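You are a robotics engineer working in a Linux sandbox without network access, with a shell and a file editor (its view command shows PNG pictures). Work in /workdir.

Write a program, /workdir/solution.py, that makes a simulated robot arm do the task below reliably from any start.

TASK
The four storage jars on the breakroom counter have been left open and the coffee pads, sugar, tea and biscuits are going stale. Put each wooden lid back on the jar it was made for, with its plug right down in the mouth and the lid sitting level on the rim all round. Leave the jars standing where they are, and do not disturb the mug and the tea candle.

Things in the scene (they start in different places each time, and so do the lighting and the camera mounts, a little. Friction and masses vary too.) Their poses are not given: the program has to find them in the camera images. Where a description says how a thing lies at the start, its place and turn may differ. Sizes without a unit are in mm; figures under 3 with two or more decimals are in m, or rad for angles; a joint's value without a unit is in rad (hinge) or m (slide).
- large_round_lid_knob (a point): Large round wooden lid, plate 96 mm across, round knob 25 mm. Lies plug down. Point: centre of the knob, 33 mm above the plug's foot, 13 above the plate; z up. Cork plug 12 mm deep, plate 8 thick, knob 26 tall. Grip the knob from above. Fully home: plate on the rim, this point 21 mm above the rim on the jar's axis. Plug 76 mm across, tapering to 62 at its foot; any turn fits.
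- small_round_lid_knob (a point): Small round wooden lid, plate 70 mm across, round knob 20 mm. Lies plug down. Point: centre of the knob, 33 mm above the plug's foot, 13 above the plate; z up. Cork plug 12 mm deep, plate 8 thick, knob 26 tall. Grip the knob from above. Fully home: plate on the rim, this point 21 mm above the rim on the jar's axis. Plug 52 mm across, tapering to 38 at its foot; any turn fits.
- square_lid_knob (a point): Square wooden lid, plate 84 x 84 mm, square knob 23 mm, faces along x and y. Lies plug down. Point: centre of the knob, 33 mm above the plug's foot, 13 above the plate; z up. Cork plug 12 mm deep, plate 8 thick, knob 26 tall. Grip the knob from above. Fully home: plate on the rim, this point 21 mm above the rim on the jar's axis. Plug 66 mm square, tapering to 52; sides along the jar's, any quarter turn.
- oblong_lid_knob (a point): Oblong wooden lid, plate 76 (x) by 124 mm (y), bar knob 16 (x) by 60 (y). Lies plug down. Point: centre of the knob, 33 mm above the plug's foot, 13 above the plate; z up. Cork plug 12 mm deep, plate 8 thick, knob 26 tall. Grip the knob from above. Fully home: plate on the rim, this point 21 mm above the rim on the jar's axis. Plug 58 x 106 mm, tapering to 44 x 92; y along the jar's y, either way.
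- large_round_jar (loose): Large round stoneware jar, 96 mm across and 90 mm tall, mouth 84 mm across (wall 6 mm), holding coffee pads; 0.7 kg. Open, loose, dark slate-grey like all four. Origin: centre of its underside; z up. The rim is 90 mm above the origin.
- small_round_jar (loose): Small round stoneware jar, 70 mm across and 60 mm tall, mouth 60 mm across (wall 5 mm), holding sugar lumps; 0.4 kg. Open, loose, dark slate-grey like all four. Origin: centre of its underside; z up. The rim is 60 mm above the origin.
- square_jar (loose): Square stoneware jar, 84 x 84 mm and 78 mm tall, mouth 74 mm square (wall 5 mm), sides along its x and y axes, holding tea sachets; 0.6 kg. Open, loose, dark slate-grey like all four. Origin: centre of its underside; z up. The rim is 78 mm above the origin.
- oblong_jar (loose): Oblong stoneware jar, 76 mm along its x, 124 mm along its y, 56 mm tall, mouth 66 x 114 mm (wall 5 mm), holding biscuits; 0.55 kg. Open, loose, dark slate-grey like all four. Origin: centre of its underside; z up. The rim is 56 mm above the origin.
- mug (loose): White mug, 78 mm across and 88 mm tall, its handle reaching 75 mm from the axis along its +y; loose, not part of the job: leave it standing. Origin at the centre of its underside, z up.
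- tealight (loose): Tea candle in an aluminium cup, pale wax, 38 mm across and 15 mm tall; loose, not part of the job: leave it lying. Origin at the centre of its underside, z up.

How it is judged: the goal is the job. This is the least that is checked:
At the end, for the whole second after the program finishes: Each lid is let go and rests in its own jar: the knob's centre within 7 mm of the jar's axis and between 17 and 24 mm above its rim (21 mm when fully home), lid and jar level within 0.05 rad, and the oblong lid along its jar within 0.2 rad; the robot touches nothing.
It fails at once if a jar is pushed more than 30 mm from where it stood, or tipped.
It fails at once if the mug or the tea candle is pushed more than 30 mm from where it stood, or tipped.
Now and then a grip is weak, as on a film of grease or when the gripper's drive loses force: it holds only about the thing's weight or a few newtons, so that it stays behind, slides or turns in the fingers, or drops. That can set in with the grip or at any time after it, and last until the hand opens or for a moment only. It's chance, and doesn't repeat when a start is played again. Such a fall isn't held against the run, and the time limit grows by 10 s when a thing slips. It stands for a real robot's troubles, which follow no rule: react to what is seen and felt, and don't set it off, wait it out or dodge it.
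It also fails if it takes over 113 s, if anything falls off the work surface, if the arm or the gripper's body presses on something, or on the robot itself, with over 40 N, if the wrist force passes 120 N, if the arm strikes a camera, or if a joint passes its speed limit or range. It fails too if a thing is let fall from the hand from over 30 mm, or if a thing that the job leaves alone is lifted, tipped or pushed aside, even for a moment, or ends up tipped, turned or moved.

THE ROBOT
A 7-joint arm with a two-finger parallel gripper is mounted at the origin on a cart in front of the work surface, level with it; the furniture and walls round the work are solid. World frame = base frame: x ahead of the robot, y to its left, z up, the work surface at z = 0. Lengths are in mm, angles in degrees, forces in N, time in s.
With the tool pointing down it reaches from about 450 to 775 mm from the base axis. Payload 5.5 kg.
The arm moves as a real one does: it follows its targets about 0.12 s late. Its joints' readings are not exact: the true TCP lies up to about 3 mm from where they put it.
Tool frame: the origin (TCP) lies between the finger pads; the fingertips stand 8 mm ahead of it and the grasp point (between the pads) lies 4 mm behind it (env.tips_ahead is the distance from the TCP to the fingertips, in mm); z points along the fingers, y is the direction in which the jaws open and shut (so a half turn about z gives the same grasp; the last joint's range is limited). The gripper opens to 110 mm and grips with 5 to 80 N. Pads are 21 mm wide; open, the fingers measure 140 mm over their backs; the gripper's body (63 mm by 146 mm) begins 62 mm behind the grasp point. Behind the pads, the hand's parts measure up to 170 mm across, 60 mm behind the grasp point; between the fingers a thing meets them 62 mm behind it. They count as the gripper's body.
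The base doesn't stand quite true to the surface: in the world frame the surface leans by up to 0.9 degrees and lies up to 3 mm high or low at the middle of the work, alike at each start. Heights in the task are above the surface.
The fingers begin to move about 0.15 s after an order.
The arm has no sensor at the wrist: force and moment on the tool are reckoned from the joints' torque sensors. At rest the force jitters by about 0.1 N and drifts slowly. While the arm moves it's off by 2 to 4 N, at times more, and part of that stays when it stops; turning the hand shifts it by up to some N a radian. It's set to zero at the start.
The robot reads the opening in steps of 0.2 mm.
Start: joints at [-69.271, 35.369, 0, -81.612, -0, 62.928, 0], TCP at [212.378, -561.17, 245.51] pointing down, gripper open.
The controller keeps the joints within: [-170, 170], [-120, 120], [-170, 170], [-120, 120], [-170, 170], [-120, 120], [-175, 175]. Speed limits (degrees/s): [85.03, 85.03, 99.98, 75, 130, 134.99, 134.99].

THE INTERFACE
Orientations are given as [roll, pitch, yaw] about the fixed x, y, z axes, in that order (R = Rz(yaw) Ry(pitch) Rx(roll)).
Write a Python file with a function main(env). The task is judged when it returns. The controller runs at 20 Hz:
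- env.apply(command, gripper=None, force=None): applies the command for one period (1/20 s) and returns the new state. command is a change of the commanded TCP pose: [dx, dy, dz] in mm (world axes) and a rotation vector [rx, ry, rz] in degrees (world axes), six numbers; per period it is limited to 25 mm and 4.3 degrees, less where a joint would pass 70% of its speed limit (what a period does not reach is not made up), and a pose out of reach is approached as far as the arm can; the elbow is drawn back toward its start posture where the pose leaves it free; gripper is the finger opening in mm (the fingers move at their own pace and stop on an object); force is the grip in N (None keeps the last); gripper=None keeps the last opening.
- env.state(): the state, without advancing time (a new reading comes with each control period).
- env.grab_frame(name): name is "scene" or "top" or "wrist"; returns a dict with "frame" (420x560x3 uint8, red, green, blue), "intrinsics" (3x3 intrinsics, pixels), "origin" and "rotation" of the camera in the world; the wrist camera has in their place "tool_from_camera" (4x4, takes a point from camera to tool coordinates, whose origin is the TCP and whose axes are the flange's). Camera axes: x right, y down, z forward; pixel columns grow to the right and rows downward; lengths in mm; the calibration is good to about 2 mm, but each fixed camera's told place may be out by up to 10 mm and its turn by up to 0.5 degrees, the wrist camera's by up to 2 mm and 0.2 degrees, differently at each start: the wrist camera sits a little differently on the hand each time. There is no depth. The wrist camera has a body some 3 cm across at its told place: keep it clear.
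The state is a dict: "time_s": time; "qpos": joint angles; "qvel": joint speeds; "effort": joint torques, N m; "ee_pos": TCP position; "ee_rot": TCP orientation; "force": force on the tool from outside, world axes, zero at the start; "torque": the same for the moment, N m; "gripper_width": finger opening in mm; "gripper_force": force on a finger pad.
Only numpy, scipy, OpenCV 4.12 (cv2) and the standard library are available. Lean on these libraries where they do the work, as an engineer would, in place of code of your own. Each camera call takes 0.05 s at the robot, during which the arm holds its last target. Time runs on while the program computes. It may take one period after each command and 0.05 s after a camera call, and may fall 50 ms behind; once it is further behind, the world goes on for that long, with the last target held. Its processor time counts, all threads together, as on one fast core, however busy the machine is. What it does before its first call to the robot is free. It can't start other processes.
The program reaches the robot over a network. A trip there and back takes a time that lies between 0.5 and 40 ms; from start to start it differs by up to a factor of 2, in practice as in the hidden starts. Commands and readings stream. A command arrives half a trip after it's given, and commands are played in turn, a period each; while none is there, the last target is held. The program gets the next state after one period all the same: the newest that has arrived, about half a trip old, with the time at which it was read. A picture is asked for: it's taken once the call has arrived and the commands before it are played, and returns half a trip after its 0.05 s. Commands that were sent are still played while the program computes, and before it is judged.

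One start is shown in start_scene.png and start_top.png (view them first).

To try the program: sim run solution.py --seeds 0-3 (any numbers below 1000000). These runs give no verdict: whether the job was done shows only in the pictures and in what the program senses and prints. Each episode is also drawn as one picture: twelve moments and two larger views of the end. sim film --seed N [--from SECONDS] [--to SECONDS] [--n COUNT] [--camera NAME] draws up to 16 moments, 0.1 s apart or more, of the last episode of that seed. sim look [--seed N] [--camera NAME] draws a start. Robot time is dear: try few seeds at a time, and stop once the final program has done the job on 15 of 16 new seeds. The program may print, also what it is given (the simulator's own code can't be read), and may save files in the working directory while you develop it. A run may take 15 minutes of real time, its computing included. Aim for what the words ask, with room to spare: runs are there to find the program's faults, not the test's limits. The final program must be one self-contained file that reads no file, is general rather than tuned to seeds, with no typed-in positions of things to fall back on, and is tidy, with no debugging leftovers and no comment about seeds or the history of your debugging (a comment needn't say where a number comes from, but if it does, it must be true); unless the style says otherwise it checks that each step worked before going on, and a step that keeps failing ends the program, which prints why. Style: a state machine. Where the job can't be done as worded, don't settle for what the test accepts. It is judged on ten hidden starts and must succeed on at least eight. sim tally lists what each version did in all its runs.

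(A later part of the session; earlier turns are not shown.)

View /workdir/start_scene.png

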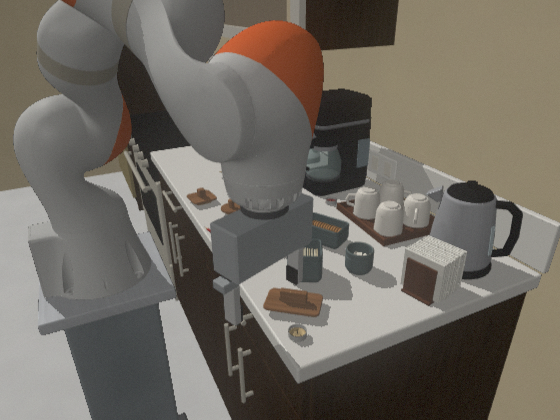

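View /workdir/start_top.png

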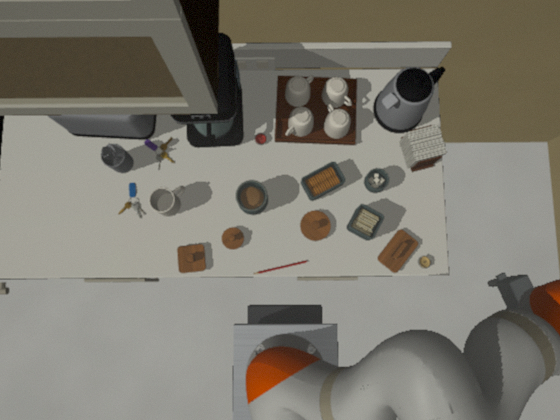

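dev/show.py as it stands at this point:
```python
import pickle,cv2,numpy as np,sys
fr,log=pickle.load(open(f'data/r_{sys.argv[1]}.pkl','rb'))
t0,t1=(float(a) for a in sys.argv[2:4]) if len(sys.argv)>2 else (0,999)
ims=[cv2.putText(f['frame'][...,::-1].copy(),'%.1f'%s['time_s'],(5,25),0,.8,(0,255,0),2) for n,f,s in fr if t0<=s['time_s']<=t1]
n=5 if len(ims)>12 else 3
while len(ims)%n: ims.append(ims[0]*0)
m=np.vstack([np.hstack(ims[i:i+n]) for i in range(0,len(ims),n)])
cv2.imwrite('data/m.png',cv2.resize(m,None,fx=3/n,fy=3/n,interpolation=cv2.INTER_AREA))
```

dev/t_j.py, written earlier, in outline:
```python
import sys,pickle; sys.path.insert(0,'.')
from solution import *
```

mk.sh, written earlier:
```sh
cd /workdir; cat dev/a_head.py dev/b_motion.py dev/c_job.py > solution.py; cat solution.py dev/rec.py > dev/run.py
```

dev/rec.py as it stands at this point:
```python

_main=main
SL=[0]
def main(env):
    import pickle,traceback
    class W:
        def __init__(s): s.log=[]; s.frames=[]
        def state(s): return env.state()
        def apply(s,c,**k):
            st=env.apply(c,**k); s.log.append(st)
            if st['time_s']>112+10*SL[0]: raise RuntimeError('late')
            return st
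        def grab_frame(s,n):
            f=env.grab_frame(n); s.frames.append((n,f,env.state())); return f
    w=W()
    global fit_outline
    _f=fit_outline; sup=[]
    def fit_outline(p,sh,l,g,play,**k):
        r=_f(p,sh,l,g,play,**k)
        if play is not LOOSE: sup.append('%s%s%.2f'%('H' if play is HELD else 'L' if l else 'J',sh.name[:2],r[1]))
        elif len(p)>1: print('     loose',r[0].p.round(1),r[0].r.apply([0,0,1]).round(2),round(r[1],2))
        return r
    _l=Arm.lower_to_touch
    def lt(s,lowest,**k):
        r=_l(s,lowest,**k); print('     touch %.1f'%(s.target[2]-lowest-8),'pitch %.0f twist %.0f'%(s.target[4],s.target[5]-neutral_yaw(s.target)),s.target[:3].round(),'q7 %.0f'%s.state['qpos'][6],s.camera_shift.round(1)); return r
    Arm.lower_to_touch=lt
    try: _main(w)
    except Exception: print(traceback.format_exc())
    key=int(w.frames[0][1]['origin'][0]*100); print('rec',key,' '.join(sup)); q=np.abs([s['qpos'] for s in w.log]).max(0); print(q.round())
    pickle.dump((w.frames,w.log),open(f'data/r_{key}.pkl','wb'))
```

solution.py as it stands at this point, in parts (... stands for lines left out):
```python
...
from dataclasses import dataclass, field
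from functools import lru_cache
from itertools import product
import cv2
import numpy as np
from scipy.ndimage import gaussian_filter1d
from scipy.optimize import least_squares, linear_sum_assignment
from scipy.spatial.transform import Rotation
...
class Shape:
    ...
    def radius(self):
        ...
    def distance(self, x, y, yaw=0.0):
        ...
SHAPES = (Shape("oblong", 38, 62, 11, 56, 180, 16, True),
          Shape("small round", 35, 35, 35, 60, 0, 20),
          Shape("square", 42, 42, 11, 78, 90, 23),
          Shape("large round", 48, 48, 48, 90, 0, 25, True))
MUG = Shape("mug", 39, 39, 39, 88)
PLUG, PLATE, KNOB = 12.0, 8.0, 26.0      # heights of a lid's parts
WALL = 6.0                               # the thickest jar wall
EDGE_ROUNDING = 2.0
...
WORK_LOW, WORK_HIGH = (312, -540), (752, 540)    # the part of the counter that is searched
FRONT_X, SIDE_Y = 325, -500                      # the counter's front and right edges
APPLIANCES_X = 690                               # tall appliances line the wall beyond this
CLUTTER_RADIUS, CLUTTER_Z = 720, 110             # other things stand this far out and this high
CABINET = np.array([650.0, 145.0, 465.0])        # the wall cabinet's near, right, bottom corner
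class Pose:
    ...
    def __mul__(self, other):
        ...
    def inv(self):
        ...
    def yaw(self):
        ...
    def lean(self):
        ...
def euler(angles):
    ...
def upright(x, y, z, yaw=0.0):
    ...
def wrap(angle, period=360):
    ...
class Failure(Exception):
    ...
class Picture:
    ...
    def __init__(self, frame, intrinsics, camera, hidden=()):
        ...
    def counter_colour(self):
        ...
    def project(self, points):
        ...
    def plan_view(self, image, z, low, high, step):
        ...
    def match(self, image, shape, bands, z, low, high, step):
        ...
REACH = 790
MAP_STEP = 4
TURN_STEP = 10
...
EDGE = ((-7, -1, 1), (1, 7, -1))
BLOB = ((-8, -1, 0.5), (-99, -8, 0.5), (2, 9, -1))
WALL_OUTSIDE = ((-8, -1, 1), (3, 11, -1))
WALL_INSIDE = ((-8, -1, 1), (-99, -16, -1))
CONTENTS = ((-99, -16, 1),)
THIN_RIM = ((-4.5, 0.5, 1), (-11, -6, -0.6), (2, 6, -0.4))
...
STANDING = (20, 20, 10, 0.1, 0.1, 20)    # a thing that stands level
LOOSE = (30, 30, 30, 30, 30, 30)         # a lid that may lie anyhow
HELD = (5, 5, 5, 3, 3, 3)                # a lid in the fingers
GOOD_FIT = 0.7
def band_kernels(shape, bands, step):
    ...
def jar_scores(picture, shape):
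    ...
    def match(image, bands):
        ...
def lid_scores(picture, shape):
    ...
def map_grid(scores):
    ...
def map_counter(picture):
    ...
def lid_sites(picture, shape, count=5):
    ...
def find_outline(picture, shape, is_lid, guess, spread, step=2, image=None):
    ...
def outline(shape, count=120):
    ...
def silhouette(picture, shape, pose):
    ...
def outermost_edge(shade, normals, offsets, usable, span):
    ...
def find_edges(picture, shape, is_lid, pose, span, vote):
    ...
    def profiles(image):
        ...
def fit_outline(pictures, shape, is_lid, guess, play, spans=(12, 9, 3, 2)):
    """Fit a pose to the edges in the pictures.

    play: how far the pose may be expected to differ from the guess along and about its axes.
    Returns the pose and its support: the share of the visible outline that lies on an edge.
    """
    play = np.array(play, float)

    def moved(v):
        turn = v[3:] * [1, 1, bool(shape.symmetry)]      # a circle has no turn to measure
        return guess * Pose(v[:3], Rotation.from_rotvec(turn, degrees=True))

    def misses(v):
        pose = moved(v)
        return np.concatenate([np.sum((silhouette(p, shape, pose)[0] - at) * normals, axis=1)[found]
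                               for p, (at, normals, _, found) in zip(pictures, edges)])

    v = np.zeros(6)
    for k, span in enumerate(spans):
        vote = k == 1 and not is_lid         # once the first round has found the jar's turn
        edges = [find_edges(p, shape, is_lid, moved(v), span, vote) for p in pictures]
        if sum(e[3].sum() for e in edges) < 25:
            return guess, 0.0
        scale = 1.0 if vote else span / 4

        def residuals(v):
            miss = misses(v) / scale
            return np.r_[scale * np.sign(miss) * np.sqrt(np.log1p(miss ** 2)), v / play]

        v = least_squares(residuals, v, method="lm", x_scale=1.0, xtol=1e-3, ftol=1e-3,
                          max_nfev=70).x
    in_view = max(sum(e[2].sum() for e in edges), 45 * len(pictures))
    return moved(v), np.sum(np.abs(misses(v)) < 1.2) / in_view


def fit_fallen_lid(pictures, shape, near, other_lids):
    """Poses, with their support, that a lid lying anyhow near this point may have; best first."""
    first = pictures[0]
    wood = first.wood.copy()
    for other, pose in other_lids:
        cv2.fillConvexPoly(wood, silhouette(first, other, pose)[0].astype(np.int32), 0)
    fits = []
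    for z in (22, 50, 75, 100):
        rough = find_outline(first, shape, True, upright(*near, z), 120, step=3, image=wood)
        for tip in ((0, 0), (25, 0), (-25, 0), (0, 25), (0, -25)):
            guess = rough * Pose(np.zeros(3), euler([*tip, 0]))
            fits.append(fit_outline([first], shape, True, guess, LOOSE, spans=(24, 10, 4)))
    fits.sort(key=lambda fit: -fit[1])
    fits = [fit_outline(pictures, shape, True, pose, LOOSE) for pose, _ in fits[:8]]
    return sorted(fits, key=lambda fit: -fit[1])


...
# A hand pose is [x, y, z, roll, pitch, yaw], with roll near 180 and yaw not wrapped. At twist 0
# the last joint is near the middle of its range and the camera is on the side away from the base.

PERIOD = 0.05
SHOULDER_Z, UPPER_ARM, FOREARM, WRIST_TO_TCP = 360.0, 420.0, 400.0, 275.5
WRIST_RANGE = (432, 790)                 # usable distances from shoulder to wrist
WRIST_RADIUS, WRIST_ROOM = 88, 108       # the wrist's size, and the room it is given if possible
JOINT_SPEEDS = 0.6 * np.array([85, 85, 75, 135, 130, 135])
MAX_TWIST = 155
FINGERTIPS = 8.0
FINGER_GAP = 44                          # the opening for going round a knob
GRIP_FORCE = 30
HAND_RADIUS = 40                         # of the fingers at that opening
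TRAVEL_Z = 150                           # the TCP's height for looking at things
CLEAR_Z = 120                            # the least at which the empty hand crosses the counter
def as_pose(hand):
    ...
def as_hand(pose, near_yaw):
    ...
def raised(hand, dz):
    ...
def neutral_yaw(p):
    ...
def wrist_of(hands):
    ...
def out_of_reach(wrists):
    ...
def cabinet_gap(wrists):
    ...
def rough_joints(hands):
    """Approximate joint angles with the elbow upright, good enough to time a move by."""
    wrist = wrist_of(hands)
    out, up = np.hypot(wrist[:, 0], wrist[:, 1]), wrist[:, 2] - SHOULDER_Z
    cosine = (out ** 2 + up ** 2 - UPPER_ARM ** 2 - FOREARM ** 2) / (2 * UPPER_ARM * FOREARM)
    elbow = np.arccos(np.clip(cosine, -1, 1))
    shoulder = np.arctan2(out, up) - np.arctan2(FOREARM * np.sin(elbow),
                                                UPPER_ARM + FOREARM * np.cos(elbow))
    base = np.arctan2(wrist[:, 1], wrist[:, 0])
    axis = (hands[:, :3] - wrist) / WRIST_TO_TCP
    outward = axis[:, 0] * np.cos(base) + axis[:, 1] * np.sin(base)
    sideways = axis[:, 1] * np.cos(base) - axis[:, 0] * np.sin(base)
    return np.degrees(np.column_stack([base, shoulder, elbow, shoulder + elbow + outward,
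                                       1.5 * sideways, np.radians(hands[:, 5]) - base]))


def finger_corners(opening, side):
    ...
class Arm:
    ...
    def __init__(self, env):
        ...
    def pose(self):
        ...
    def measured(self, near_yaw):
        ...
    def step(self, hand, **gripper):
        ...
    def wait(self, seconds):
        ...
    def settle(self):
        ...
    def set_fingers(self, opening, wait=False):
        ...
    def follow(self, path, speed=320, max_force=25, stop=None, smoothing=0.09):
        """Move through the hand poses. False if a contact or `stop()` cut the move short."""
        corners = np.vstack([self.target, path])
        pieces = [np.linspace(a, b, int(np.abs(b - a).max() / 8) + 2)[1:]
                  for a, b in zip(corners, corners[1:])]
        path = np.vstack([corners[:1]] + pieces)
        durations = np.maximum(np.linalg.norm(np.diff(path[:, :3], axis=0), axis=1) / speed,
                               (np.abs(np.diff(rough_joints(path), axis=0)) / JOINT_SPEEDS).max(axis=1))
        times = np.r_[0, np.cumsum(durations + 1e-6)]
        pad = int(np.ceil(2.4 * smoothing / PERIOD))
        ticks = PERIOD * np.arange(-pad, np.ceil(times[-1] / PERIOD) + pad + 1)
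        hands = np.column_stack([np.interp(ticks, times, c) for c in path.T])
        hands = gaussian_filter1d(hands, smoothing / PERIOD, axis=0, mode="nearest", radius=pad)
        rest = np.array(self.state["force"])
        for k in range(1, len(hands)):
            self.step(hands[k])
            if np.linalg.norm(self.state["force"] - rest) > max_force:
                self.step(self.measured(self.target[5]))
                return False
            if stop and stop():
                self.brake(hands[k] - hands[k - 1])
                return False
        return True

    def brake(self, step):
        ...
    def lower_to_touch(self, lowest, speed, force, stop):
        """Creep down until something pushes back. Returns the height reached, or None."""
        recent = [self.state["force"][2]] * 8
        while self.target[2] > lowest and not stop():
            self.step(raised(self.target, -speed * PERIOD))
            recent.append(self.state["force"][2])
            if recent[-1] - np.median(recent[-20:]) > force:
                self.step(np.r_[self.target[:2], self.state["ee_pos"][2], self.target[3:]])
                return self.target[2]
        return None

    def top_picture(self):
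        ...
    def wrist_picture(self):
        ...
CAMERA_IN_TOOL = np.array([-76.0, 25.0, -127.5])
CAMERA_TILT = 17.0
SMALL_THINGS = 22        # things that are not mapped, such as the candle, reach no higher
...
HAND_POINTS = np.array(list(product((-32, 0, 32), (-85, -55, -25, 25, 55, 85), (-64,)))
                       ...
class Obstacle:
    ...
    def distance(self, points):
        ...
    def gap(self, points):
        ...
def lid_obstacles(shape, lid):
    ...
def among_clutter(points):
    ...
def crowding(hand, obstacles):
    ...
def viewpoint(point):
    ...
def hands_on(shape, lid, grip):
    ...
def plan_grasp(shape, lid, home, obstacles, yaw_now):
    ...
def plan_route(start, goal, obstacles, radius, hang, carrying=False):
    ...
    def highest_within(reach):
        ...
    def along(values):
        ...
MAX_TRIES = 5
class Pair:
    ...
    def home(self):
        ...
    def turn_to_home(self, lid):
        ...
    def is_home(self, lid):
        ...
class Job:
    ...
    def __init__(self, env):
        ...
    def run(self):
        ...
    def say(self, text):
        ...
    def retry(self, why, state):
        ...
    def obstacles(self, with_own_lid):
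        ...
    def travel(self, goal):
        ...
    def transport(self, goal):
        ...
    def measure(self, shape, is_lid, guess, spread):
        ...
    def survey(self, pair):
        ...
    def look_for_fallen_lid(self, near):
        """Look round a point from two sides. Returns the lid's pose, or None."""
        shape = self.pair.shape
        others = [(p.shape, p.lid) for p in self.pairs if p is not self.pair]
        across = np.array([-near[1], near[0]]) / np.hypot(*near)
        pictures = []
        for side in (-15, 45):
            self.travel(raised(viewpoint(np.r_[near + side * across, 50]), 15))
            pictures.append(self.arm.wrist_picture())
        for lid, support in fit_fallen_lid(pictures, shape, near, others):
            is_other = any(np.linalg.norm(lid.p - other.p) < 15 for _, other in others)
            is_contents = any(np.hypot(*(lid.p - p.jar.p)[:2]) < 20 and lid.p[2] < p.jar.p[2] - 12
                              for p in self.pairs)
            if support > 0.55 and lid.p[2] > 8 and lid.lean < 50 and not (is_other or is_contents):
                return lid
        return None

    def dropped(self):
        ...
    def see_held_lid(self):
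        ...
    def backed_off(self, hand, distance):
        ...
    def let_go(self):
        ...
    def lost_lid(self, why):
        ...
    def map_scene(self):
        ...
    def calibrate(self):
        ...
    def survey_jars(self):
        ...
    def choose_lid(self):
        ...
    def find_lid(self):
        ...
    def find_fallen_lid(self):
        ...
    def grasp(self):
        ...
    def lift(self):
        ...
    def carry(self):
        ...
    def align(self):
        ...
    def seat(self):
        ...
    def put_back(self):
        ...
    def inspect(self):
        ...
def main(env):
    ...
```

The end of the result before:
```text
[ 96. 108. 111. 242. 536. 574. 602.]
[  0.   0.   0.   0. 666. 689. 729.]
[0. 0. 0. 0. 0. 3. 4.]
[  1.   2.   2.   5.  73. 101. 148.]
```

```bash
cd /workdir; sed -i "s/elif len(p)>1: print/elif len(p)>1 and 0: print/" dev/rec.py; sh dev/mk.sh; sim run dev/runinj.py --seeds 2,5,9,12
```

```text
seed 2: ran (97.62 s, 2.69 s of it while the program computed)
  peaks (forces smoothed over 0.04 s; joint_speed as a share of its limit): {'wrist_N': 23.67, 'joint_speed': 0.6}
  printed:
    [ 10.4 s] jars measured; the counter leans by 0.7 degrees
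       INJECT oblong [437.  57. 144.] left 419 t 17.9833
    [ 19.5 s] oblong lid: dropped on the way
    [ 21.9 s] oblong lid: found at [392.   6.  21.] mm, leaning by 1 degrees
         touch -1.2 pitch -23 twist -16 [ 424. -385.   88.] q7 12 [-2.2  0.9  0. ]
    [ 35.2 s] oblong lid: on its jar, [ 1.8 -2.  -0.2] mm from dead centre
    [ 42.5 s] small round lid: slipped as it was lifted
       INJECT small round [ 476. -203.  107.] left 74 t 48.4667
    [ 50.0 s] small round lid: dropped on the way
    [ 52.4 s] small round lid: found at [ 490. -216.   23.] mm, leaning by 5 degrees
         touch 1.3 pitch 0 twist -1 [ 527. -288.   86.] q7 2 [-2.2  0.9  0. ]
    [ 62.9 s] small round lid: on its jar, [ 1.5 -0.4  1.2] mm from dead centre
       INJECT square [ 589. -118.  137.] left 29 t 69.5
    [ 71.0 s] square lid: dropped on the way
    [ 73.4 s] square lid: found at [ 618. -138.   89.] mm, leaning by 3 degrees
         touch -0.8 pitch 0 twist -24 [ 623. -145.  103.] q7 25 [-2.2  0.9  0. ]
    [ 83.6 s] square lid: on its jar, [0.5 0.2 0.3] mm from dead centre
         touch -0.4 pitch -8 twist -0 [453. 122. 112.] q7 4 [-2.2  0.9  0. ]
    [ 96.2 s] large round lid: on its jar, [ 1.2  0.2 -0.4] mm from dead centre
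    [ 96.2 s] all four jars are closed
    rec 29967 Lla0.99 Lla0.97 Job1.00 Jsm1.00 Jsq0.88 Jla0.99 Lob1.00 Hob0.93 Hob0.92 Hob0.90 Hob0.89 Hob0.57 Lob0.94 Lsm0.95 Hsm1.00 Hsm1.00 Lsm0.95 Hsm1.00 Hsm1.00 Hsm1.00 Hsm1.00 Hsm0.95 Lsm0.99 Lsq0.95 Hsq0.95 Hsq0.94 Hsq0.87 Hsq0.94 Hsq0.91 Lsq0.90 Lla0.95 Hla1.00 Hla1.00 Hla0.75 Lla1.00
    [ 69.  59.  19. 116.  26.  79.  59.]
seed 5: ran (97.27 s, 2.47 s of it while the program computed)
  peaks (forces smoothed over 0.04 s; joint_speed as a share of its limit): {'wrist_N': 18.19, 'joint_speed': 0.6}
  printed:
    [ 10.5 s] jars measured; the counter leans by 0.8 degrees
    [ 18.4 s] oblong lid: slipped as it was lifted
       INJECT oblong [ 608. -162.  115.] left 61 t 28.0167
    [ 29.5 s] oblong lid: dropped on the way
    [ 31.9 s] oblong lid: found at [ 613. -161.   21.] mm, leaning by 0 degrees
         touch -0.7 pitch 0 twist 20 [ 616. -246.   80.] q7 -19 [0.9 0.6 0. ]
    [ 43.3 s] oblong lid: on its jar, [ 1.4 -0.7  0. ] mm from dead centre
       INJECT small round [502. 155.  95.] left 82 t 49.9083
    [ 51.4 s] small round lid: dropped on the way
    [ 53.8 s] small round lid: found at [513. 166.  17.] mm, leaning by 3 degrees
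    [ 60.0 s] small round lid: slipped as it was lifted
         touch 0.3 pitch -0 twist -9 [560. 246.  78.] q7 9 [0.9 0.6 0. ]
    [ 71.5 s] small round lid: on its jar, [1.3 1.  2. ] mm from dead centre
       INJECT square [ 453. -106.  134.] left 63 t 78.4833
    [ 80.0 s] square lid: dropped on the way
    [ 82.1 s] square lid: found at [478. -30.  87.] mm, leaning by 0 degrees
    [ 83.6 s] square lid: on its jar, [ 0.3 -0.   0.8] mm from dead centre
         touch -0.8 pitch 1 twist -4 [ 494. -425.  117.] q7 4 [0.9 0.6 0. ]
    [ 95.8 s] large round lid: on its jar, [ 1.1 -1.1 -0.5] mm from dead centre
    [ 95.8 s] all four jars are closed
    rec 28852 Lla1.00 Lla1.00 Jla0.99 Job1.00 Jsq0.98 Jsm1.00 Lob1.00 Hob0.91 Hob0.91 Lob1.00 Hob0.89 Hob0.89 Hob0.93 Hob0.93 Hob0.94 Lob1.00 Lsm1.00 Hsm1.00 Hsm1.00 Hsm1.00 Hsm1.00 Lsm1.00 Hsm1.00 Hsm1.00 Hsm0.92 Lsm0.98 Lsq0.98 Hsq0.97 Hsq0.97 Lsq0.94 Lla0.99 Hla0.92 Hla0.92 Hla0.79 Lla1.00
    [ 69.  56.  16. 116.  14.  63.  82.]
seed 9: ran (24.33 s, 1.27 s of it while the program computed)
  peaks (forces smoothed over 0.04 s; joint_speed as a share of its limit): {'wrist_N': 3.86, 'joint_speed': 0.6}
  printed:
    [  9.8 s] jars measured; the counter leans by 0.7 degrees
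       INJECT oblong [ 601. -210.  122.] left 34 t 18.3417
    [ 19.8 s] oblong lid: dropped on the way
    [ 22.3 s] oblong lid: found at [ 607. -189.   32.] mm, leaning by 31 degrees
    Stopped: there is no room for the hand at the oblong lid or its jar
    rec 28865 Lsq1.00 Lsq1.00 Job0.99 Jsm0.99 Jla1.00 Jsq0.97 Lob0.98 Hob0.95 Hob0.95
    [ 69.  54.  23. 116.  24.  63.  61.]
seed 12: ran (37.09 s, 3.26 s of it while the program computed)
  peaks (forces smoothed over 0.04 s; joint_speed as a share of its limit): {'wrist_N': 3.89, 'joint_speed': 0.54}
  printed:
    [  9.8 s] jars measured; the counter leans by 0.9 degrees
       INJECT oblong [595.  33. 114.] left 22 t 17.9583
    [ 19.5 s] oblong lid: dropped on the way
    Stopped: the oblong lid can't be found lying knob up
    rec 29103 Lsm1.00 Lsm1.00 Jsq1.00 Jla1.00 Job1.00 Jsm1.00 Lob1.00 Hob0.96 Hob0.96
    [ 69.  49.  18. 115.  13.  64.  84.]
seed 2 drawn, picture: /workdir/pics/film_16_2.png
seed 5 drawn, picture: /workdir/pics/film_16_5.png
seed 9 drawn, picture: /workdir/pics/film_16_9.png
seed 12 drawn, picture: /workdir/pics/film_16_12.png
4 run
```

```bash
cd /workdir; python3 dev/show.py 28865 19 47; cp data/m.png data/m0.png; python3 dev/show.py 29103 19 47; python3 -c "
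import cv2,numpy as np
cv2.imwrite('data/m.png',np.vstack([cv2.imread('data/m0.png'),cv2.imread('data/m.png')]))"; sim film --seed 12 --from 18 --to 19.1 --n 12 --camera scene
```

View /workdir/data/m.png

```text
picture: /workdir/pics/part_0_12.png
```

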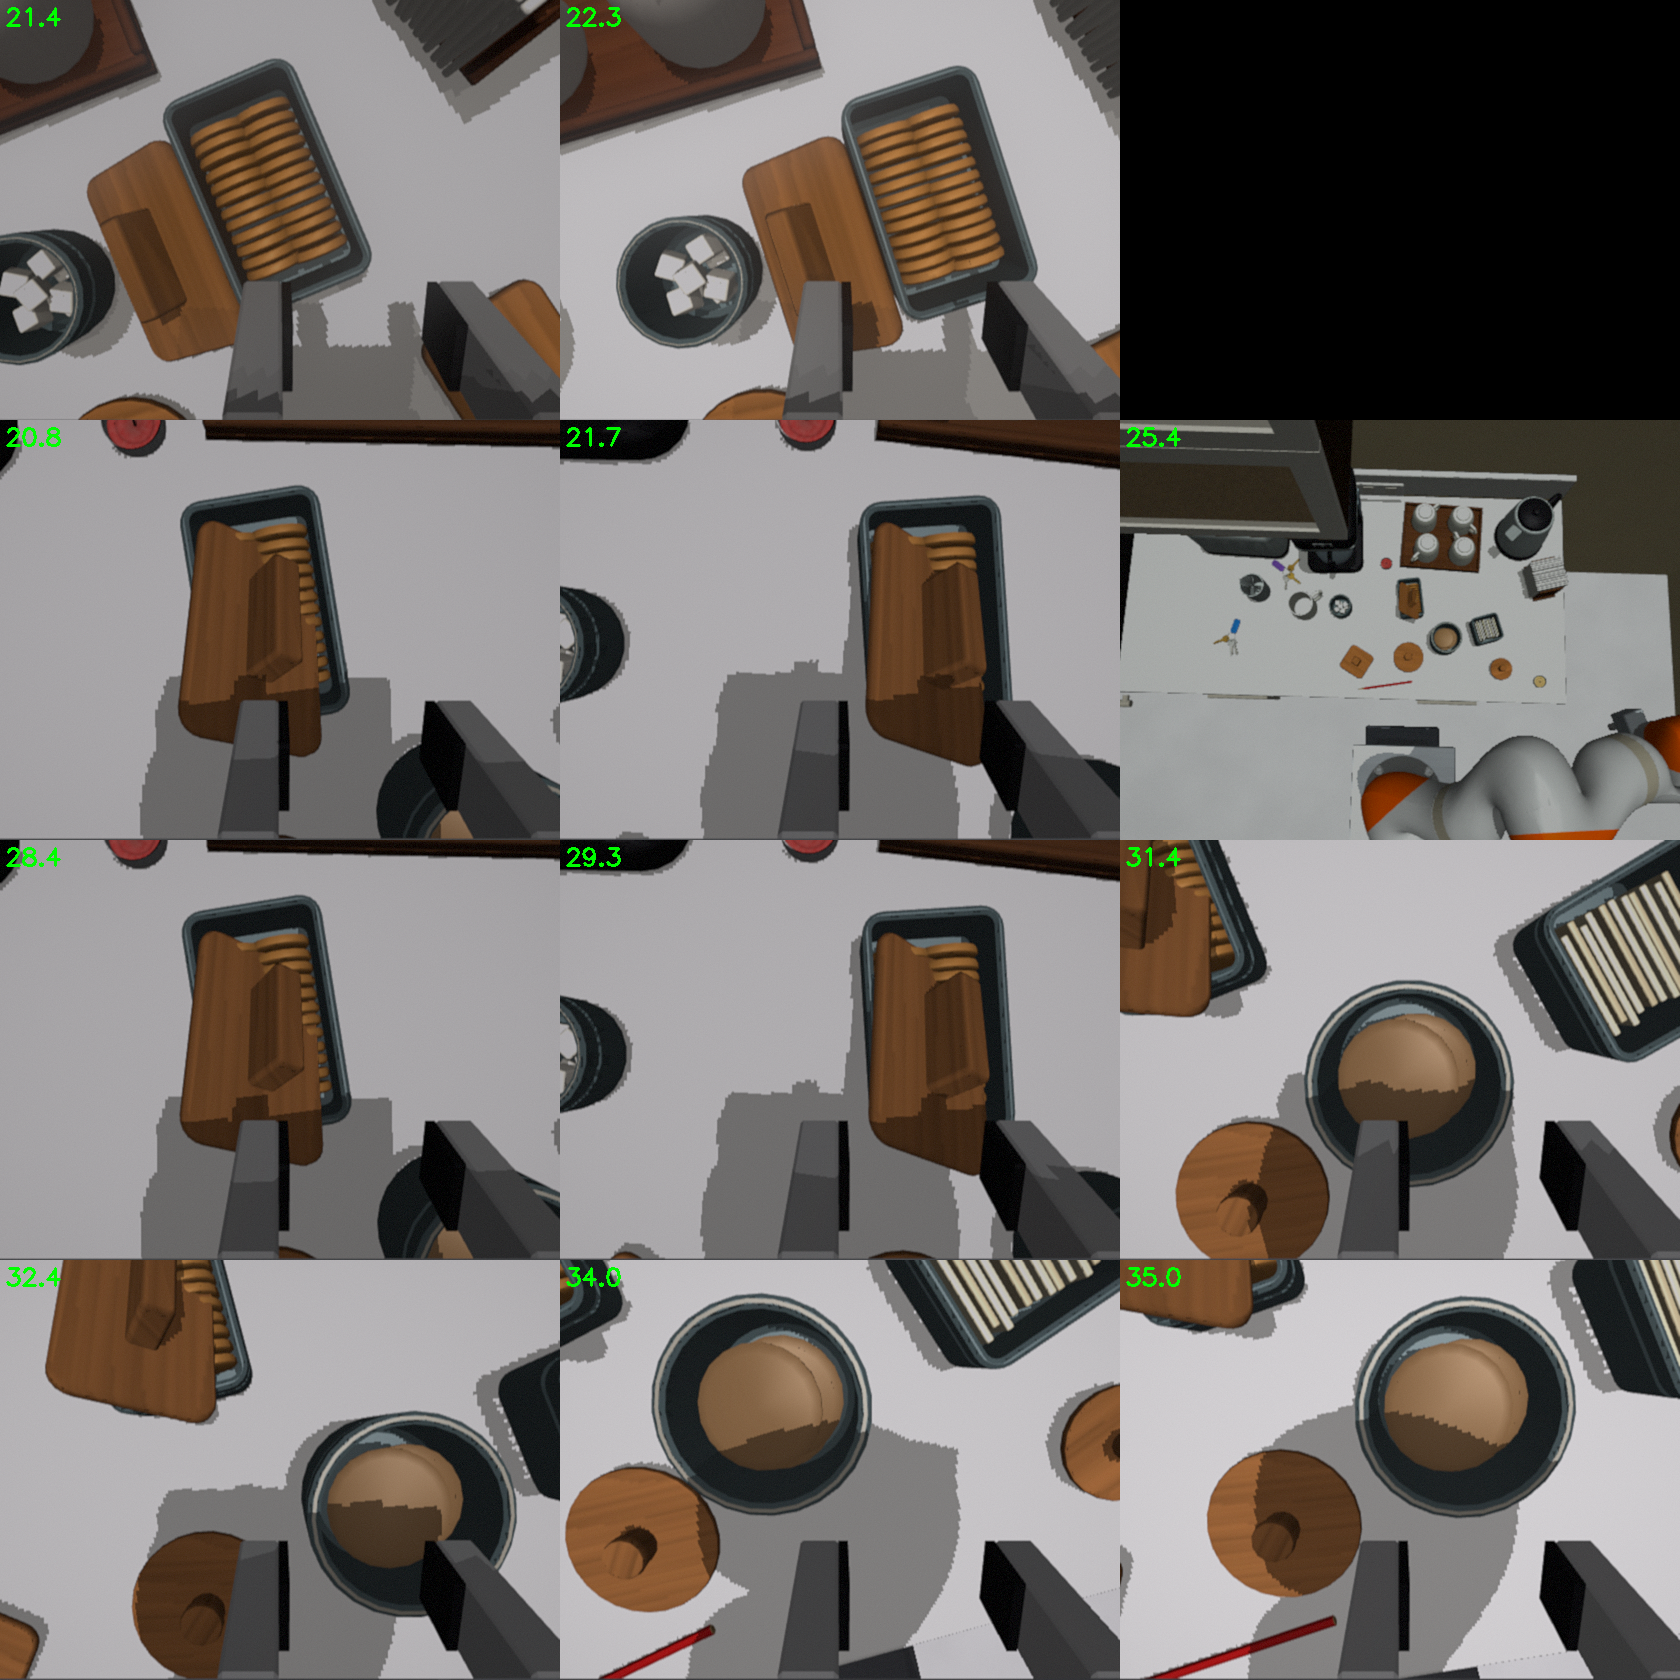

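```bash
cd /workdir; python3 - <<'E'
s=open('dev/a_head.py').read()
s=s.replace("for tip in ((0, 0), (25, 0), (-25, 0), (0, 25), (0, -25)):","for tip in product((-30, 0, 30), (-35, 0, 35)):")
open('dev/a_head.py','w').write(s)
E
sh dev/mk.sh; cat > dev/t_f.py <<'E'
import sys,time; sys.path.insert(0,'dev')
from t_j import *
fr,log=pickle.load(open('data/r_29103.pkl','rb')); F=[x for x in fr if 20<x[2]['time_s']<22]; Ps=[pic(f,s) for n,f,s in F]
t=time.time(); R=fit_fallen_lid(Ps,SHAPES[0],np.array([610,20.]),[]); print(time.time()-t)
for p,s in R: print(p.p,round(p.lean),round(s,2))
ims=[]
for P,(n,f,s) in zip(Ps,F):
    im=f['frame'][...,::-1].copy()
    for u in silhouette(P,SHAPES[0],R[0][0])[0]: cv2.circle(im,tuple(np.round(u).astype(int).tolist()),1,(0,255,0),-1)
    ims.append(im)
cv2.imwrite('data/m.png',np.hstack(ims))
E
python3 dev/t_f.py; cat solution.py | sed -n 1,400p | awk 'length>100' ; awk 'length>100' solution.py; python3 -m pyflakes solution.py
```

View /workdir/data/m.png

```text
1.4557349681854248
[606.8  -4.2  66.6] 44 0.56
[606.8  -4.2  66.6] 44 0.56
[606.8  -4.2  66.6] 44 0.56
[606.8  -4.2  66.6] 44 0.55
[615.    5.5  42.5] 35 0.41
[615.    5.5  42.5] 35 0.41
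[615.    5.6  42.7] 35 0.4
[621.5   2.5  34.7] 32 0.37
            cv2.fillConvexPoly(self.clear, cv2.convexHull(self.project(corners).astype(np.int32)), 0)
            cv2.fillConvexPoly(self.clear, cv2.convexHull(self.project(corners).astype(np.int32)), 0)
                               (np.abs(np.diff(rough_joints(path), axis=0)) / JOINT_SPEEDS).max(axis=1))
        return np.hypot(*offset[:2]) < 4.5 and abs(offset[2]) < 3 and abs(self.turn_to_home(lid)) < 6
            return self.retry(f"not properly gripped, fingers at {width:.1f} mm", self.find_fallen_lid)
        above = np.r_[self.place[:2], max(arm.target[2] - 4, self.place[2] + PLUG + 3), self.place[3:]]
```

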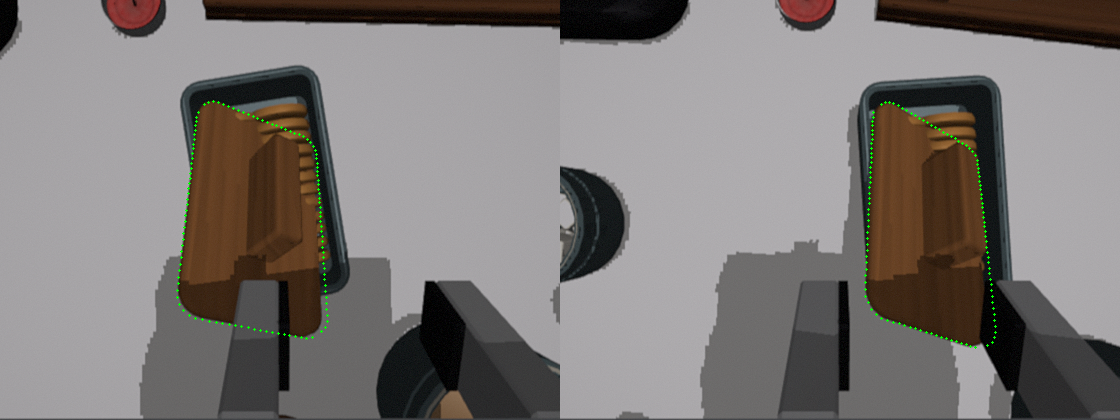

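```bash
cd /workdir; python3 - <<'E'
def rep(s,a,b):
    assert a in s,a
    return s.replace(a,b)
s=open('dev/a_head.py').read()
s=rep(s,"            cv2.fillConvexPoly(self.clear, cv2.convexHull(self.project(corners).astype(np.int32)), 0)","            hull = cv2.convexHull(self.project(corners).astype(np.int32))\n            cv2.fillConvexPoly(self.clear, hull, 0)")
s=rep(s,"""    in_view = max(sum(e[2].sum() for e in edges), 45 * len(pictures))
    return moved(v), np.sum(np.abs(misses(v)) < 1.2) / in_view""","""    visible = max(sum(in_view.sum() for _, _, in_view, _ in edges), 45 * len(pictures))
    return moved(v), np.sum(np.abs(misses(v)) < 1.2) / visible""")
s=rep(s,"if sum(e[3].sum() for e in edges) < 25:","if sum(found.sum() for *_, found in edges) < 25:")
open('dev/a_head.py','w').write(s)
s=open('dev/b_motion.py').read()
s=rep(s,"""        durations = np.maximum(np.linalg.norm(np.diff(path[:, :3], axis=0), axis=1) / speed,
                               (np.abs(np.diff(rough_joints(path), axis=0)) / JOINT_SPEEDS).max(axis=1))
""","""        lengths = np.linalg.norm(np.diff(path[:, :3], axis=0), axis=1)
        turns = np.abs(np.diff(rough_joints(path), axis=0))
        durations = np.maximum(lengths / speed, (turns / JOINT_SPEEDS).max(axis=1))
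""")
s=rep(s,'''        """Creep down until something pushes back. Returns the height reached, or None."""''','''        """Creep down until something pushes back, `stop()` holds or `lowest` is reached."""''')
s=rep(s,"                return self.target[2]\n        return None\n","                return\n")
s=rep(s,'''    """Approximate joint angles with the elbow upright, good enough to time a move by."""''','''    """Approximate angles of joints 1, 2, 4, 6, 5 and 7, but for sign and offset."""''')
s=rep(s,"JOINT_SPEEDS = 0.6 * np.array([85, 85, 75, 135, 130, 135])","JOINT_SPEEDS = 0.6 * np.array([85, 85, 75, 135, 130, 135])       # in rough_joints' order")
open('dev/b_motion.py','w').write(s)
s=open('dev/c_job.py').read()
s=rep(s,"        return np.hypot(*offset[:2]) < 4.5 and abs(offset[2]) < 3 and abs(self.turn_to_home(lid)) < 6","        centred = np.hypot(*offset[:2]) < 4.5 and abs(self.turn_to_home(lid)) < 6\n        return centred and abs(offset[2]) < 3")
s=rep(s,'''self.retry(f"not properly gripped, fingers at {width:.1f} mm", self.find_fallen_lid)''','''self.retry(f"badly gripped, fingers at {width:.1f} mm", self.find_fallen_lid)''')
s=rep(s,"        above = np.r_[self.place[:2], max(arm.target[2] - 4, self.place[2] + PLUG + 3), self.place[3:]]","        above = raised(self.place, max(arm.target[2] - self.place[2] - 4, PLUG + 3))")
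s=rep(s,"support > 0.55 and","support > 0.5 and")
open('dev/c_job.py','w').write(s)
E
sh dev/mk.sh; awk 'length>100' solution.py; sed -n '/the arm$/,/the job$/p' solution.py; sim run dev/runinj.py --seeds 12
```

```text
# ---------------------------------------------------------------- the arm
# A hand pose is [x, y, z, roll, pitch, yaw], with roll near 180 and yaw not wrapped. At twist 0
# the last joint is near the middle of its range and the camera is on the side away from the base.

PERIOD = 0.05
SHOULDER_Z, UPPER_ARM, FOREARM, WRIST_TO_TCP = 360.0, 420.0, 400.0, 275.5
WRIST_RANGE = (432, 790)                 # usable distances from shoulder to wrist
WRIST_RADIUS, WRIST_ROOM = 88, 108       # the wrist's size, and the room it is given if possible
JOINT_SPEEDS = 0.6 * np.array([85, 85, 75, 135, 130, 135])       # in rough_joints' order
MAX_TWIST = 155
FINGERTIPS = 8.0
FINGER_GAP = 44                          # the opening for going round a knob
GRIP_FORCE = 30
HAND_RADIUS = 40                         # of the fingers at that opening
TRAVEL_Z = 150                           # the TCP's height for looking at things
CLEAR_Z = 120                            # the least at which the empty hand crosses the counter


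def as_pose(hand):
    return Pose(np.array(hand[:3], float), euler(hand[3:]))


def as_hand(pose, near_yaw):
    roll, pitch, yaw = pose.r.as_euler("xyz", degrees=True)
    return np.r_[pose.p, roll % 360, pitch, near_yaw + wrap(yaw - near_yaw)]


def raised(hand, dz):
    return hand + [0, 0, dz, 0, 0, 0]


def neutral_yaw(p):
    return 180 + np.degrees(np.arctan2(p[..., 1], p[..., 0]))


def wrist_of(hands):
    return hands[..., :3] + euler(hands[..., 3:]).apply([0, 0, -WRIST_TO_TCP])


def out_of_reach(wrists):
    distance = np.linalg.norm(wrists - [0, 0, SHOULDER_Z], axis=-1)
    return np.maximum(0, np.maximum(WRIST_RANGE[0] - distance, distance - WRIST_RANGE[1]))


def cabinet_gap(wrists):
    return np.linalg.norm(np.maximum(CABINET - wrists, 0), axis=-1)


def rough_joints(hands):
    """Approximate angles of joints 1, 2, 4, 6, 5 and 7, but for sign and offset."""
    wrist = wrist_of(hands)
    out, up = np.hypot(wrist[:, 0], wrist[:, 1]), wrist[:, 2] - SHOULDER_Z
    cosine = (out ** 2 + up ** 2 - UPPER_ARM ** 2 - FOREARM ** 2) / (2 * UPPER_ARM * FOREARM)
    elbow = np.arccos(np.clip(cosine, -1, 1))
    shoulder = np.arctan2(out, up) - np.arctan2(FOREARM * np.sin(elbow),
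                                                UPPER_ARM + FOREARM * np.cos(elbow))
    base = np.arctan2(wrist[:, 1], wrist[:, 0])
    axis = (hands[:, :3] - wrist) / WRIST_TO_TCP
    outward = axis[:, 0] * np.cos(base) + axis[:, 1] * np.sin(base)
    sideways = axis[:, 1] * np.cos(base) - axis[:, 0] * np.sin(base)
    return np.degrees(np.column_stack([base, shoulder, elbow, shoulder + elbow + outward,
                                       1.5 * sideways, np.radians(hands[:, 5]) - base]))


def finger_corners(opening, side):
    """A box round one finger, in tool coordinates."""
    ys = side * (opening / 2 - 2), side * (opening / 2 + 20)
    return np.array(list(product((-14, 14), ys, (FINGERTIPS + 2, -64))))


class Arm:
    """Smooth, watched moves of the hand, and pictures from the cameras."""

    def __init__(self, env):
        self.env = env
        self.state = env.state()
        self.target = self.measured(neutral_yaw(self.state["ee_pos"]))
        self.camera_shift = np.zeros(3)      # correction to the wrist camera's told place

    @property
    def pose(self):
        return Pose(np.array(self.state["ee_pos"]), euler(self.state["ee_rot"]))

    def measured(self, near_yaw):
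        return as_hand(self.pose, near_yaw)

    def step(self, hand, **gripper):
        turn = (euler(hand[3:]) * euler(self.target[3:]).inv()).as_rotvec(degrees=True)
        self.state = self.env.apply(np.r_[hand[:3] - self.target[:3], turn], **gripper)
        self.target = hand

    def wait(self, seconds):
        for _ in range(round(seconds / PERIOD)):
            self.step(self.target)

    def settle(self):
        """Wait for the hand to stand still. If it fell short, take where it is as the target."""
        self.wait(0.1)
        for _ in range(20):
            before = self.measured(self.target[5])
            self.wait(PERIOD)
            actual = self.measured(self.target[5])
            if np.abs(actual - before).max() < 0.06:
                break
        if np.abs(actual - self.target).max() > 1.0:
            self.target = actual

    def set_fingers(self, opening, wait=False):
        self.step(self.target, gripper=opening, force=GRIP_FORCE)
        if wait:
            self.wait(0.25)
            for _ in range(40):
                before = self.state["gripper_width"]
                self.wait(0.1)
                if abs(self.state["gripper_width"] - before) < 0.3:
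                    break

    def follow(self, path, speed=320, max_force=25, stop=None, smoothing=0.09):
        """Move through the hand poses. False if a contact or `stop()` cut the move short."""
        corners = np.vstack([self.target, path])
        pieces = [np.linspace(a, b, int(np.abs(b - a).max() / 8) + 2)[1:]
                  for a, b in zip(corners, corners[1:])]
        path = np.vstack([corners[:1]] + pieces)
        lengths = np.linalg.norm(np.diff(path[:, :3], axis=0), axis=1)
        turns = np.abs(np.diff(rough_joints(path), axis=0))
        durations = np.maximum(lengths / speed, (turns / JOINT_SPEEDS).max(axis=1))
        times = np.r_[0, np.cumsum(durations + 1e-6)]
        pad = int(np.ceil(2.4 * smoothing / PERIOD))
        ticks = PERIOD * np.arange(-pad, np.ceil(times[-1] / PERIOD) + pad + 1)
        hands = np.column_stack([np.interp(ticks, times, c) for c in path.T])
        hands = gaussian_filter1d(hands, smoothing / PERIOD, axis=0, mode="nearest", radius=pad)
        rest = np.array(self.state["force"])
        for k in range(1, len(hands)):
            self.step(hands[k])
            if np.linalg.norm(self.state["force"] - rest) > max_force:
                self.step(self.measured(self.target[5]))
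                return False
            if stop and stop():
                self.brake(hands[k] - hands[k - 1])
                return False
        return True

    def brake(self, step):
        for share in (0.75, 0.5, 0.25):
            self.step(self.target + share * step)

    def lower_to_touch(self, lowest, speed, force, stop):
        """Creep down until something pushes back, `stop()` holds or `lowest` is reached."""
        recent = [self.state["force"][2]] * 8
        while self.target[2] > lowest and not stop():
            self.step(raised(self.target, -speed * PERIOD))
            recent.append(self.state["force"][2])
            if recent[-1] - np.median(recent[-20:]) > force:
                self.step(np.r_[self.target[:2], self.state["ee_pos"][2], self.target[3:]])
                return

    def top_picture(self):
        shot = self.env.grab_frame("top")
        camera = Pose(np.array(shot["origin"]), euler(shot["rotation"]))
        return Picture(shot["frame"], shot["intrinsics"], camera)

    def wrist_picture(self):
        self.settle()
        shot = self.env.grab_frame("wrist")
        self.state = self.env.state()
        mount = np.array(shot["tool_from_camera"])
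        hand = self.pose
        camera = hand * Pose(mount[:3, 3] + self.camera_shift, Rotation.from_matrix(mount[:3, :3]))
        fingers = [hand.p + hand.r.apply(finger_corners(self.state["gripper_width"], side))
                   for side in (-1, 1)]
        return Picture(shot["frame"], shot["intrinsics"], camera, fingers)


# ---------------------------------------------------------------- planning

CAMERA_IN_TOOL = np.array([-76.0, 25.0, -127.5])
CAMERA_TILT = 17.0
SMALL_THINGS = 22        # things that are not mapped, such as the candle, reach no higher
# Points on the parts of the hand that may meet things beside the one it is gripping.
HAND_POINTS = np.array(list(product((-32, 0, 32), (-85, -55, -25, 25, 55, 85), (-64,)))
                       + list(product((-11, 11), (-37, 37), (FINGERTIPS, -30)))
                       + [CAMERA_IN_TOOL + d for d in 18 * np.vstack([np.eye(3), -np.eye(3)])])


@dataclass
class Obstacle:
    """An upright prism standing on the counter."""
    shape: Shape
    centre: np.ndarray
    yaw: float
    top: float
    hollow: bool = False

    def distance(self, points):
        return self.shape.distance(points[..., 0] - self.centre[0],
                                   points[..., 1] - self.centre[1], self.yaw)

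    def gap(self, points):
        aside = self.distance(points)
        if self.hollow:
            aside = np.maximum(aside, -aside - WALL)
        return np.maximum(aside, points[:, 2] - self.top).min()


def lid_obstacles(shape, lid):
    half = shape.knob / 2
    knob = Shape("knob", half, 30 if shape.symmetry == 180 else half, half / 2, KNOB)
    tipped = np.sin(np.radians(lid.lean)) * shape.radius
    return [Obstacle(shape, lid.p, lid.yaw, lid.p[2] + tipped),
            Obstacle(knob, lid.p, lid.yaw, lid.p[2] + KNOB)]


def among_clutter(points):
    """How far points reach in among the things at the back of the counter."""
    x, y, z = np.moveaxis(points, -1, 0)
    tall = x - APPLIANCES_X - np.clip(CABINET[1] - 50 - y, -10, 45)      # nearest under the cabinet
    low = np.minimum(np.hypot(x, y) - CLUTTER_RADIUS, CLUTTER_Z + 10 - z)
    return np.maximum(np.maximum(tall, low), 0)


def crowding(hand, obstacles):
    """A cost for how near the hand and wrist come to things; 1000 or more means too near."""
    points = hand[:3] + euler(hand[3:]).apply(HAND_POINTS)
    gap = min(o.gap(points) for o in obstacles)
    wrist = wrist_of(hand)
    headroom = cabinet_gap(wrist)
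    cost = 2 * max(0, 15 - gap) + 1000 * (gap < 2)
    cost += 2 * max(0, WRIST_ROOM - headroom) + 1000 * (headroom < WRIST_RADIUS)
    cost += among_clutter(points).max()
    return cost + 10 * out_of_reach(wrist)


def viewpoint(point):
    """A hand pose from which the wrist camera looks as straight down on the point as it can."""
    yaw = neutral_yaw(point)
    for pitch in (CAMERA_TILT, 12, 8, 4, 0):
        turn = euler([180, pitch, yaw])
        camera = turn.apply(CAMERA_IN_TOOL)
        slant = (TRAVEL_Z + camera[2] - point[2]) * np.tan(np.radians(CAMERA_TILT - 3 - pitch))
        place = point[:2] - camera[:2] - euler([0, 0, yaw]).apply([slant, 8, 0])[:2]
        hand = np.r_[place, TRAVEL_Z, 180, pitch, yaw]
        if out_of_reach(wrist_of(hand)) == 0:
            return hand
    hand[:2] *= 1 + 1.05 * out_of_reach(wrist_of(hand)) / np.hypot(*hand[:2])
    return hand


def hands_on(shape, lid, grip):
    """All the hand poses that hold the lid, at this pose, with this grip (the hand on the lid)."""
    hands = []
    for turn in range(0, 360, shape.symmetry or 15):
        hand = as_hand(lid * upright(0, 0, 0, turn) * grip, neutral_yaw(lid.p))
        _, _, _, _, sideways, last = rough_joints(hand[None])[0]
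        if abs(wrap(last - 180)) + abs(sideways) < MAX_TWIST:
            hands.append(hand)
    return hands


def plan_grasp(shape, lid, home, obstacles, yaw_now):
    """Choose the hand poses at the lid and at its home on the jar.

    The hand may be pitched about the jaws' axis to keep the wrist from the cabinet or the base.
    """
    best = (np.inf,)
    for pitch in (0, 8, -8, 16, -16, 24, -24):
        if best[0] < abs(pitch):
            break
        height = FINGERTIPS + 6 + 10 * np.sin(np.radians(abs(pitch)))
        grip = Pose(np.array([0, 0, height]), euler([180, pitch, 90]))
        picks = [(crowding(h, obstacles) + 0.03 * abs(h[5] - yaw_now) + 0.5 * abs(h[3] - 180), h)
                 for h in hands_on(shape, lid, grip)]
        places = [(crowding(raised(h, PLUG + 8), obstacles) + crowding(h, obstacles)
                   + 0.03 * abs(h[5] - neutral_yaw(h)), h) for h in hands_on(shape, home, grip)]
        for (a, pick), (b, place) in product(picks, places):
            cost = a + b + abs(pitch) + 0.02 * abs(pick[5] - place[5])
            if cost < best[0]:
                best = (cost, pick, place)
    if best[0] >= 1000:
        raise Failure(f"there is no room for the hand at the {shape.name} lid or its jar")
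    return best[1:]


def plan_route(start, goal, obstacles, radius, hang, carrying=False):
    """Hand poses that lead up, across and down to the goal, over things and under the cabinet.

    radius, hang: the reach of the fingers or the carried lid round and below the TCP.
    """
    middle = (start[:2] + goal[:2]) / 2
    vias = middle + np.array(list(product(range(-120, 121, 30), range(-120, 121, 60))))
    u = np.linspace(0, 1, 41)
    routes = np.tile(start + u[:, None] * (goal - start), (len(vias), 1, 1))
    routes[..., :2] += (vias - middle)[:, None] * np.sin(np.pi * u)[:, None]
    steps = np.linalg.norm(np.diff(routes[..., :2], axis=1), axis=2)

    distances = np.array([o.distance(routes) for o in obstacles])
    tops = np.array([o.top for o in obstacles])[:, None, None]

    def highest_within(reach):
        return np.where(distances < reach, tops, SMALL_THINGS).max(axis=0)

    floor = highest_within(radius + 8) + hang + 6
    wanted = np.maximum(highest_within(radius + 25) + hang + 20, highest_within(110) - 25)
    far_out = np.hypot(routes[..., 0], routes[..., 1]) + radius > CLUTTER_RADIUS
    wanted = np.maximum(wanted, far_out * (CLUTTER_Z + hang + 5))
    if carrying:    # stay low, rising in ramps where something must be cleared
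        way = np.column_stack([np.zeros(len(vias)), np.cumsum(steps, axis=1)])
        wanted = (wanted[:, None] - np.abs(way[:, None] - way[..., None])).max(axis=2)
    else:
        wanted = np.maximum(wanted.max(axis=1, keepdims=True), max(goal[2], CLEAR_Z))

    wrists = wrist_of(routes.reshape(-1, 6)).reshape(*routes.shape[:2], 3)
    wrists[..., 2] -= routes[..., 2]
    aside = np.linalg.norm(np.maximum(CABINET[:2] - wrists[..., :2], 0), axis=2)
    under = np.sqrt(np.maximum(WRIST_ROOM ** 2 - aside ** 2, 0))
    ceiling = CABINET[2] - wrists[..., 2] - under + 2 * np.maximum(aside - WRIST_ROOM, 0)
    routes[..., 2] = np.minimum(wanted, ceiling)
    routes[:, 1:-1, 2] = np.maximum(routes[..., 2], floor)[:, 1:-1]
    wrists[..., 2] += routes[..., 2]

    def along(values):
        return np.sum(values[:, 1:] * steps, axis=1)

    cost = steps.sum(axis=1) + wanted.max(axis=1) + 30 * out_of_reach(wrists).max(axis=1)
    cost += 20 * np.maximum(WRIST_ROOM - cabinet_gap(wrists), 0).max(axis=1)
    parts = HAND_POINTS @ euler(routes[0, :, 3:]).as_matrix().transpose(0, 2, 1)
    cost += 10 * among_clutter(routes[..., None, :3] + parts).max(axis=(1, 2))
    if carrying:    # keep over the open counter, where a lid that slips comes to no harm
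        cost += 1.5 * along(((distances < 0.6 * radius) * tops).max(axis=0) / 60)
        cost += 1.5 * along((routes[..., :2] - [FRONT_X, SIDE_Y]).min(axis=2) < radius + 20)
        cost += along(far_out)
    best = cost.argmin()
    if cabinet_gap(wrists[best]).min() < WRIST_RADIUS:
        raise Failure("there is no way past the wall cabinet")
    return np.vstack([routes[best], goal])


# ---------------------------------------------------------------- the job
seed 12: ran (102.79 s, 4.29 s of it while the program computed)
  peaks (forces smoothed over 0.04 s; joint_speed as a share of its limit): {'wrist_N': 26.62, 'joint_speed': 0.6}
  printed:
    [  9.7 s] jars measured; the counter leans by 0.9 degrees
    [ 17.6 s] oblong lid: slipped as it was lifted
       INJECT oblong [595.  33. 114.] left 22 t 26.6167
    [ 28.1 s] oblong lid: dropped on the way
    [ 30.4 s] oblong lid: found at [606.   6.  71.] mm, leaning by 39 degrees
         touch -0.7 pitch 0 twist 8 [618.  -6.  81.] q7 -6 [-0.3 -0.3  0. ]
    [ 42.5 s] oblong lid: on its jar, [ 0.4 -0.2  0. ] mm from dead centre
       INJECT small round [494.  81.  79.] left 144 t 50.75
    [ 52.2 s] small round lid: dropped on the way
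    [ 55.1 s] small round lid: found at [503.  95.  20.] mm, leaning by 3 degrees
         touch -0.4 pitch -1 twist 40 [585. 216.  79.] q7 -37 [-0.3 -0.3  0. ]
    [ 66.0 s] small round lid: on its jar, [1.2 1.1 0.4] mm from dead centre
       INJECT square [ 551. -220.  148.] left 25 t 74.1833
    [ 75.7 s] square lid: dropped on the way
    [ 78.2 s] square lid: found at [ 525. -240.   92.] mm, leaning by 3 degrees
         touch -0.4 pitch 1 twist -48 [ 522. -247.  106.] q7 48 [-0.3 -0.3  0. ]
    [ 89.4 s] square lid: on its jar, [ 0.9 -0.1  0.2] mm from dead centre
         touch -0.3 pitch 1 twist -1 [ 489. -118.  115.] q7 5 [-0.3 -0.3  0. ]
    [101.4 s] large round lid: on its jar, [ 0.8 -0.3 -0.2] mm from dead centre
    [101.4 s] all four jars are closed
    rec 29103 Lsm1.00 Lsm1.00 Jsq1.00 Jla1.00 Job1.00 Jsm1.00 Lob1.00 Hob0.94 Hob0.96 Lob1.00 Hob0.96 Hob0.96 Hob0.53 Hob0.54 Hob0.92 Lob1.00 Lsm1.00 Hsm1.00 Hsm1.00 Hsm1.00 Hsm1.00 Hsm0.95 Lsm1.00 Lsq1.00 Hsq0.97 Hsq0.97 Hsq0.94 Hsq0.89 Hsq0.94 Lsq0.99 Lla1.00 Hla1.00 Hla1.00 Hla0.92 Lla1.00
    [ 69.  64.  20. 117.  21.  75.  85.]
seed 12 drawn, picture: /workdir/pics/film_17_12.png
1 run
```

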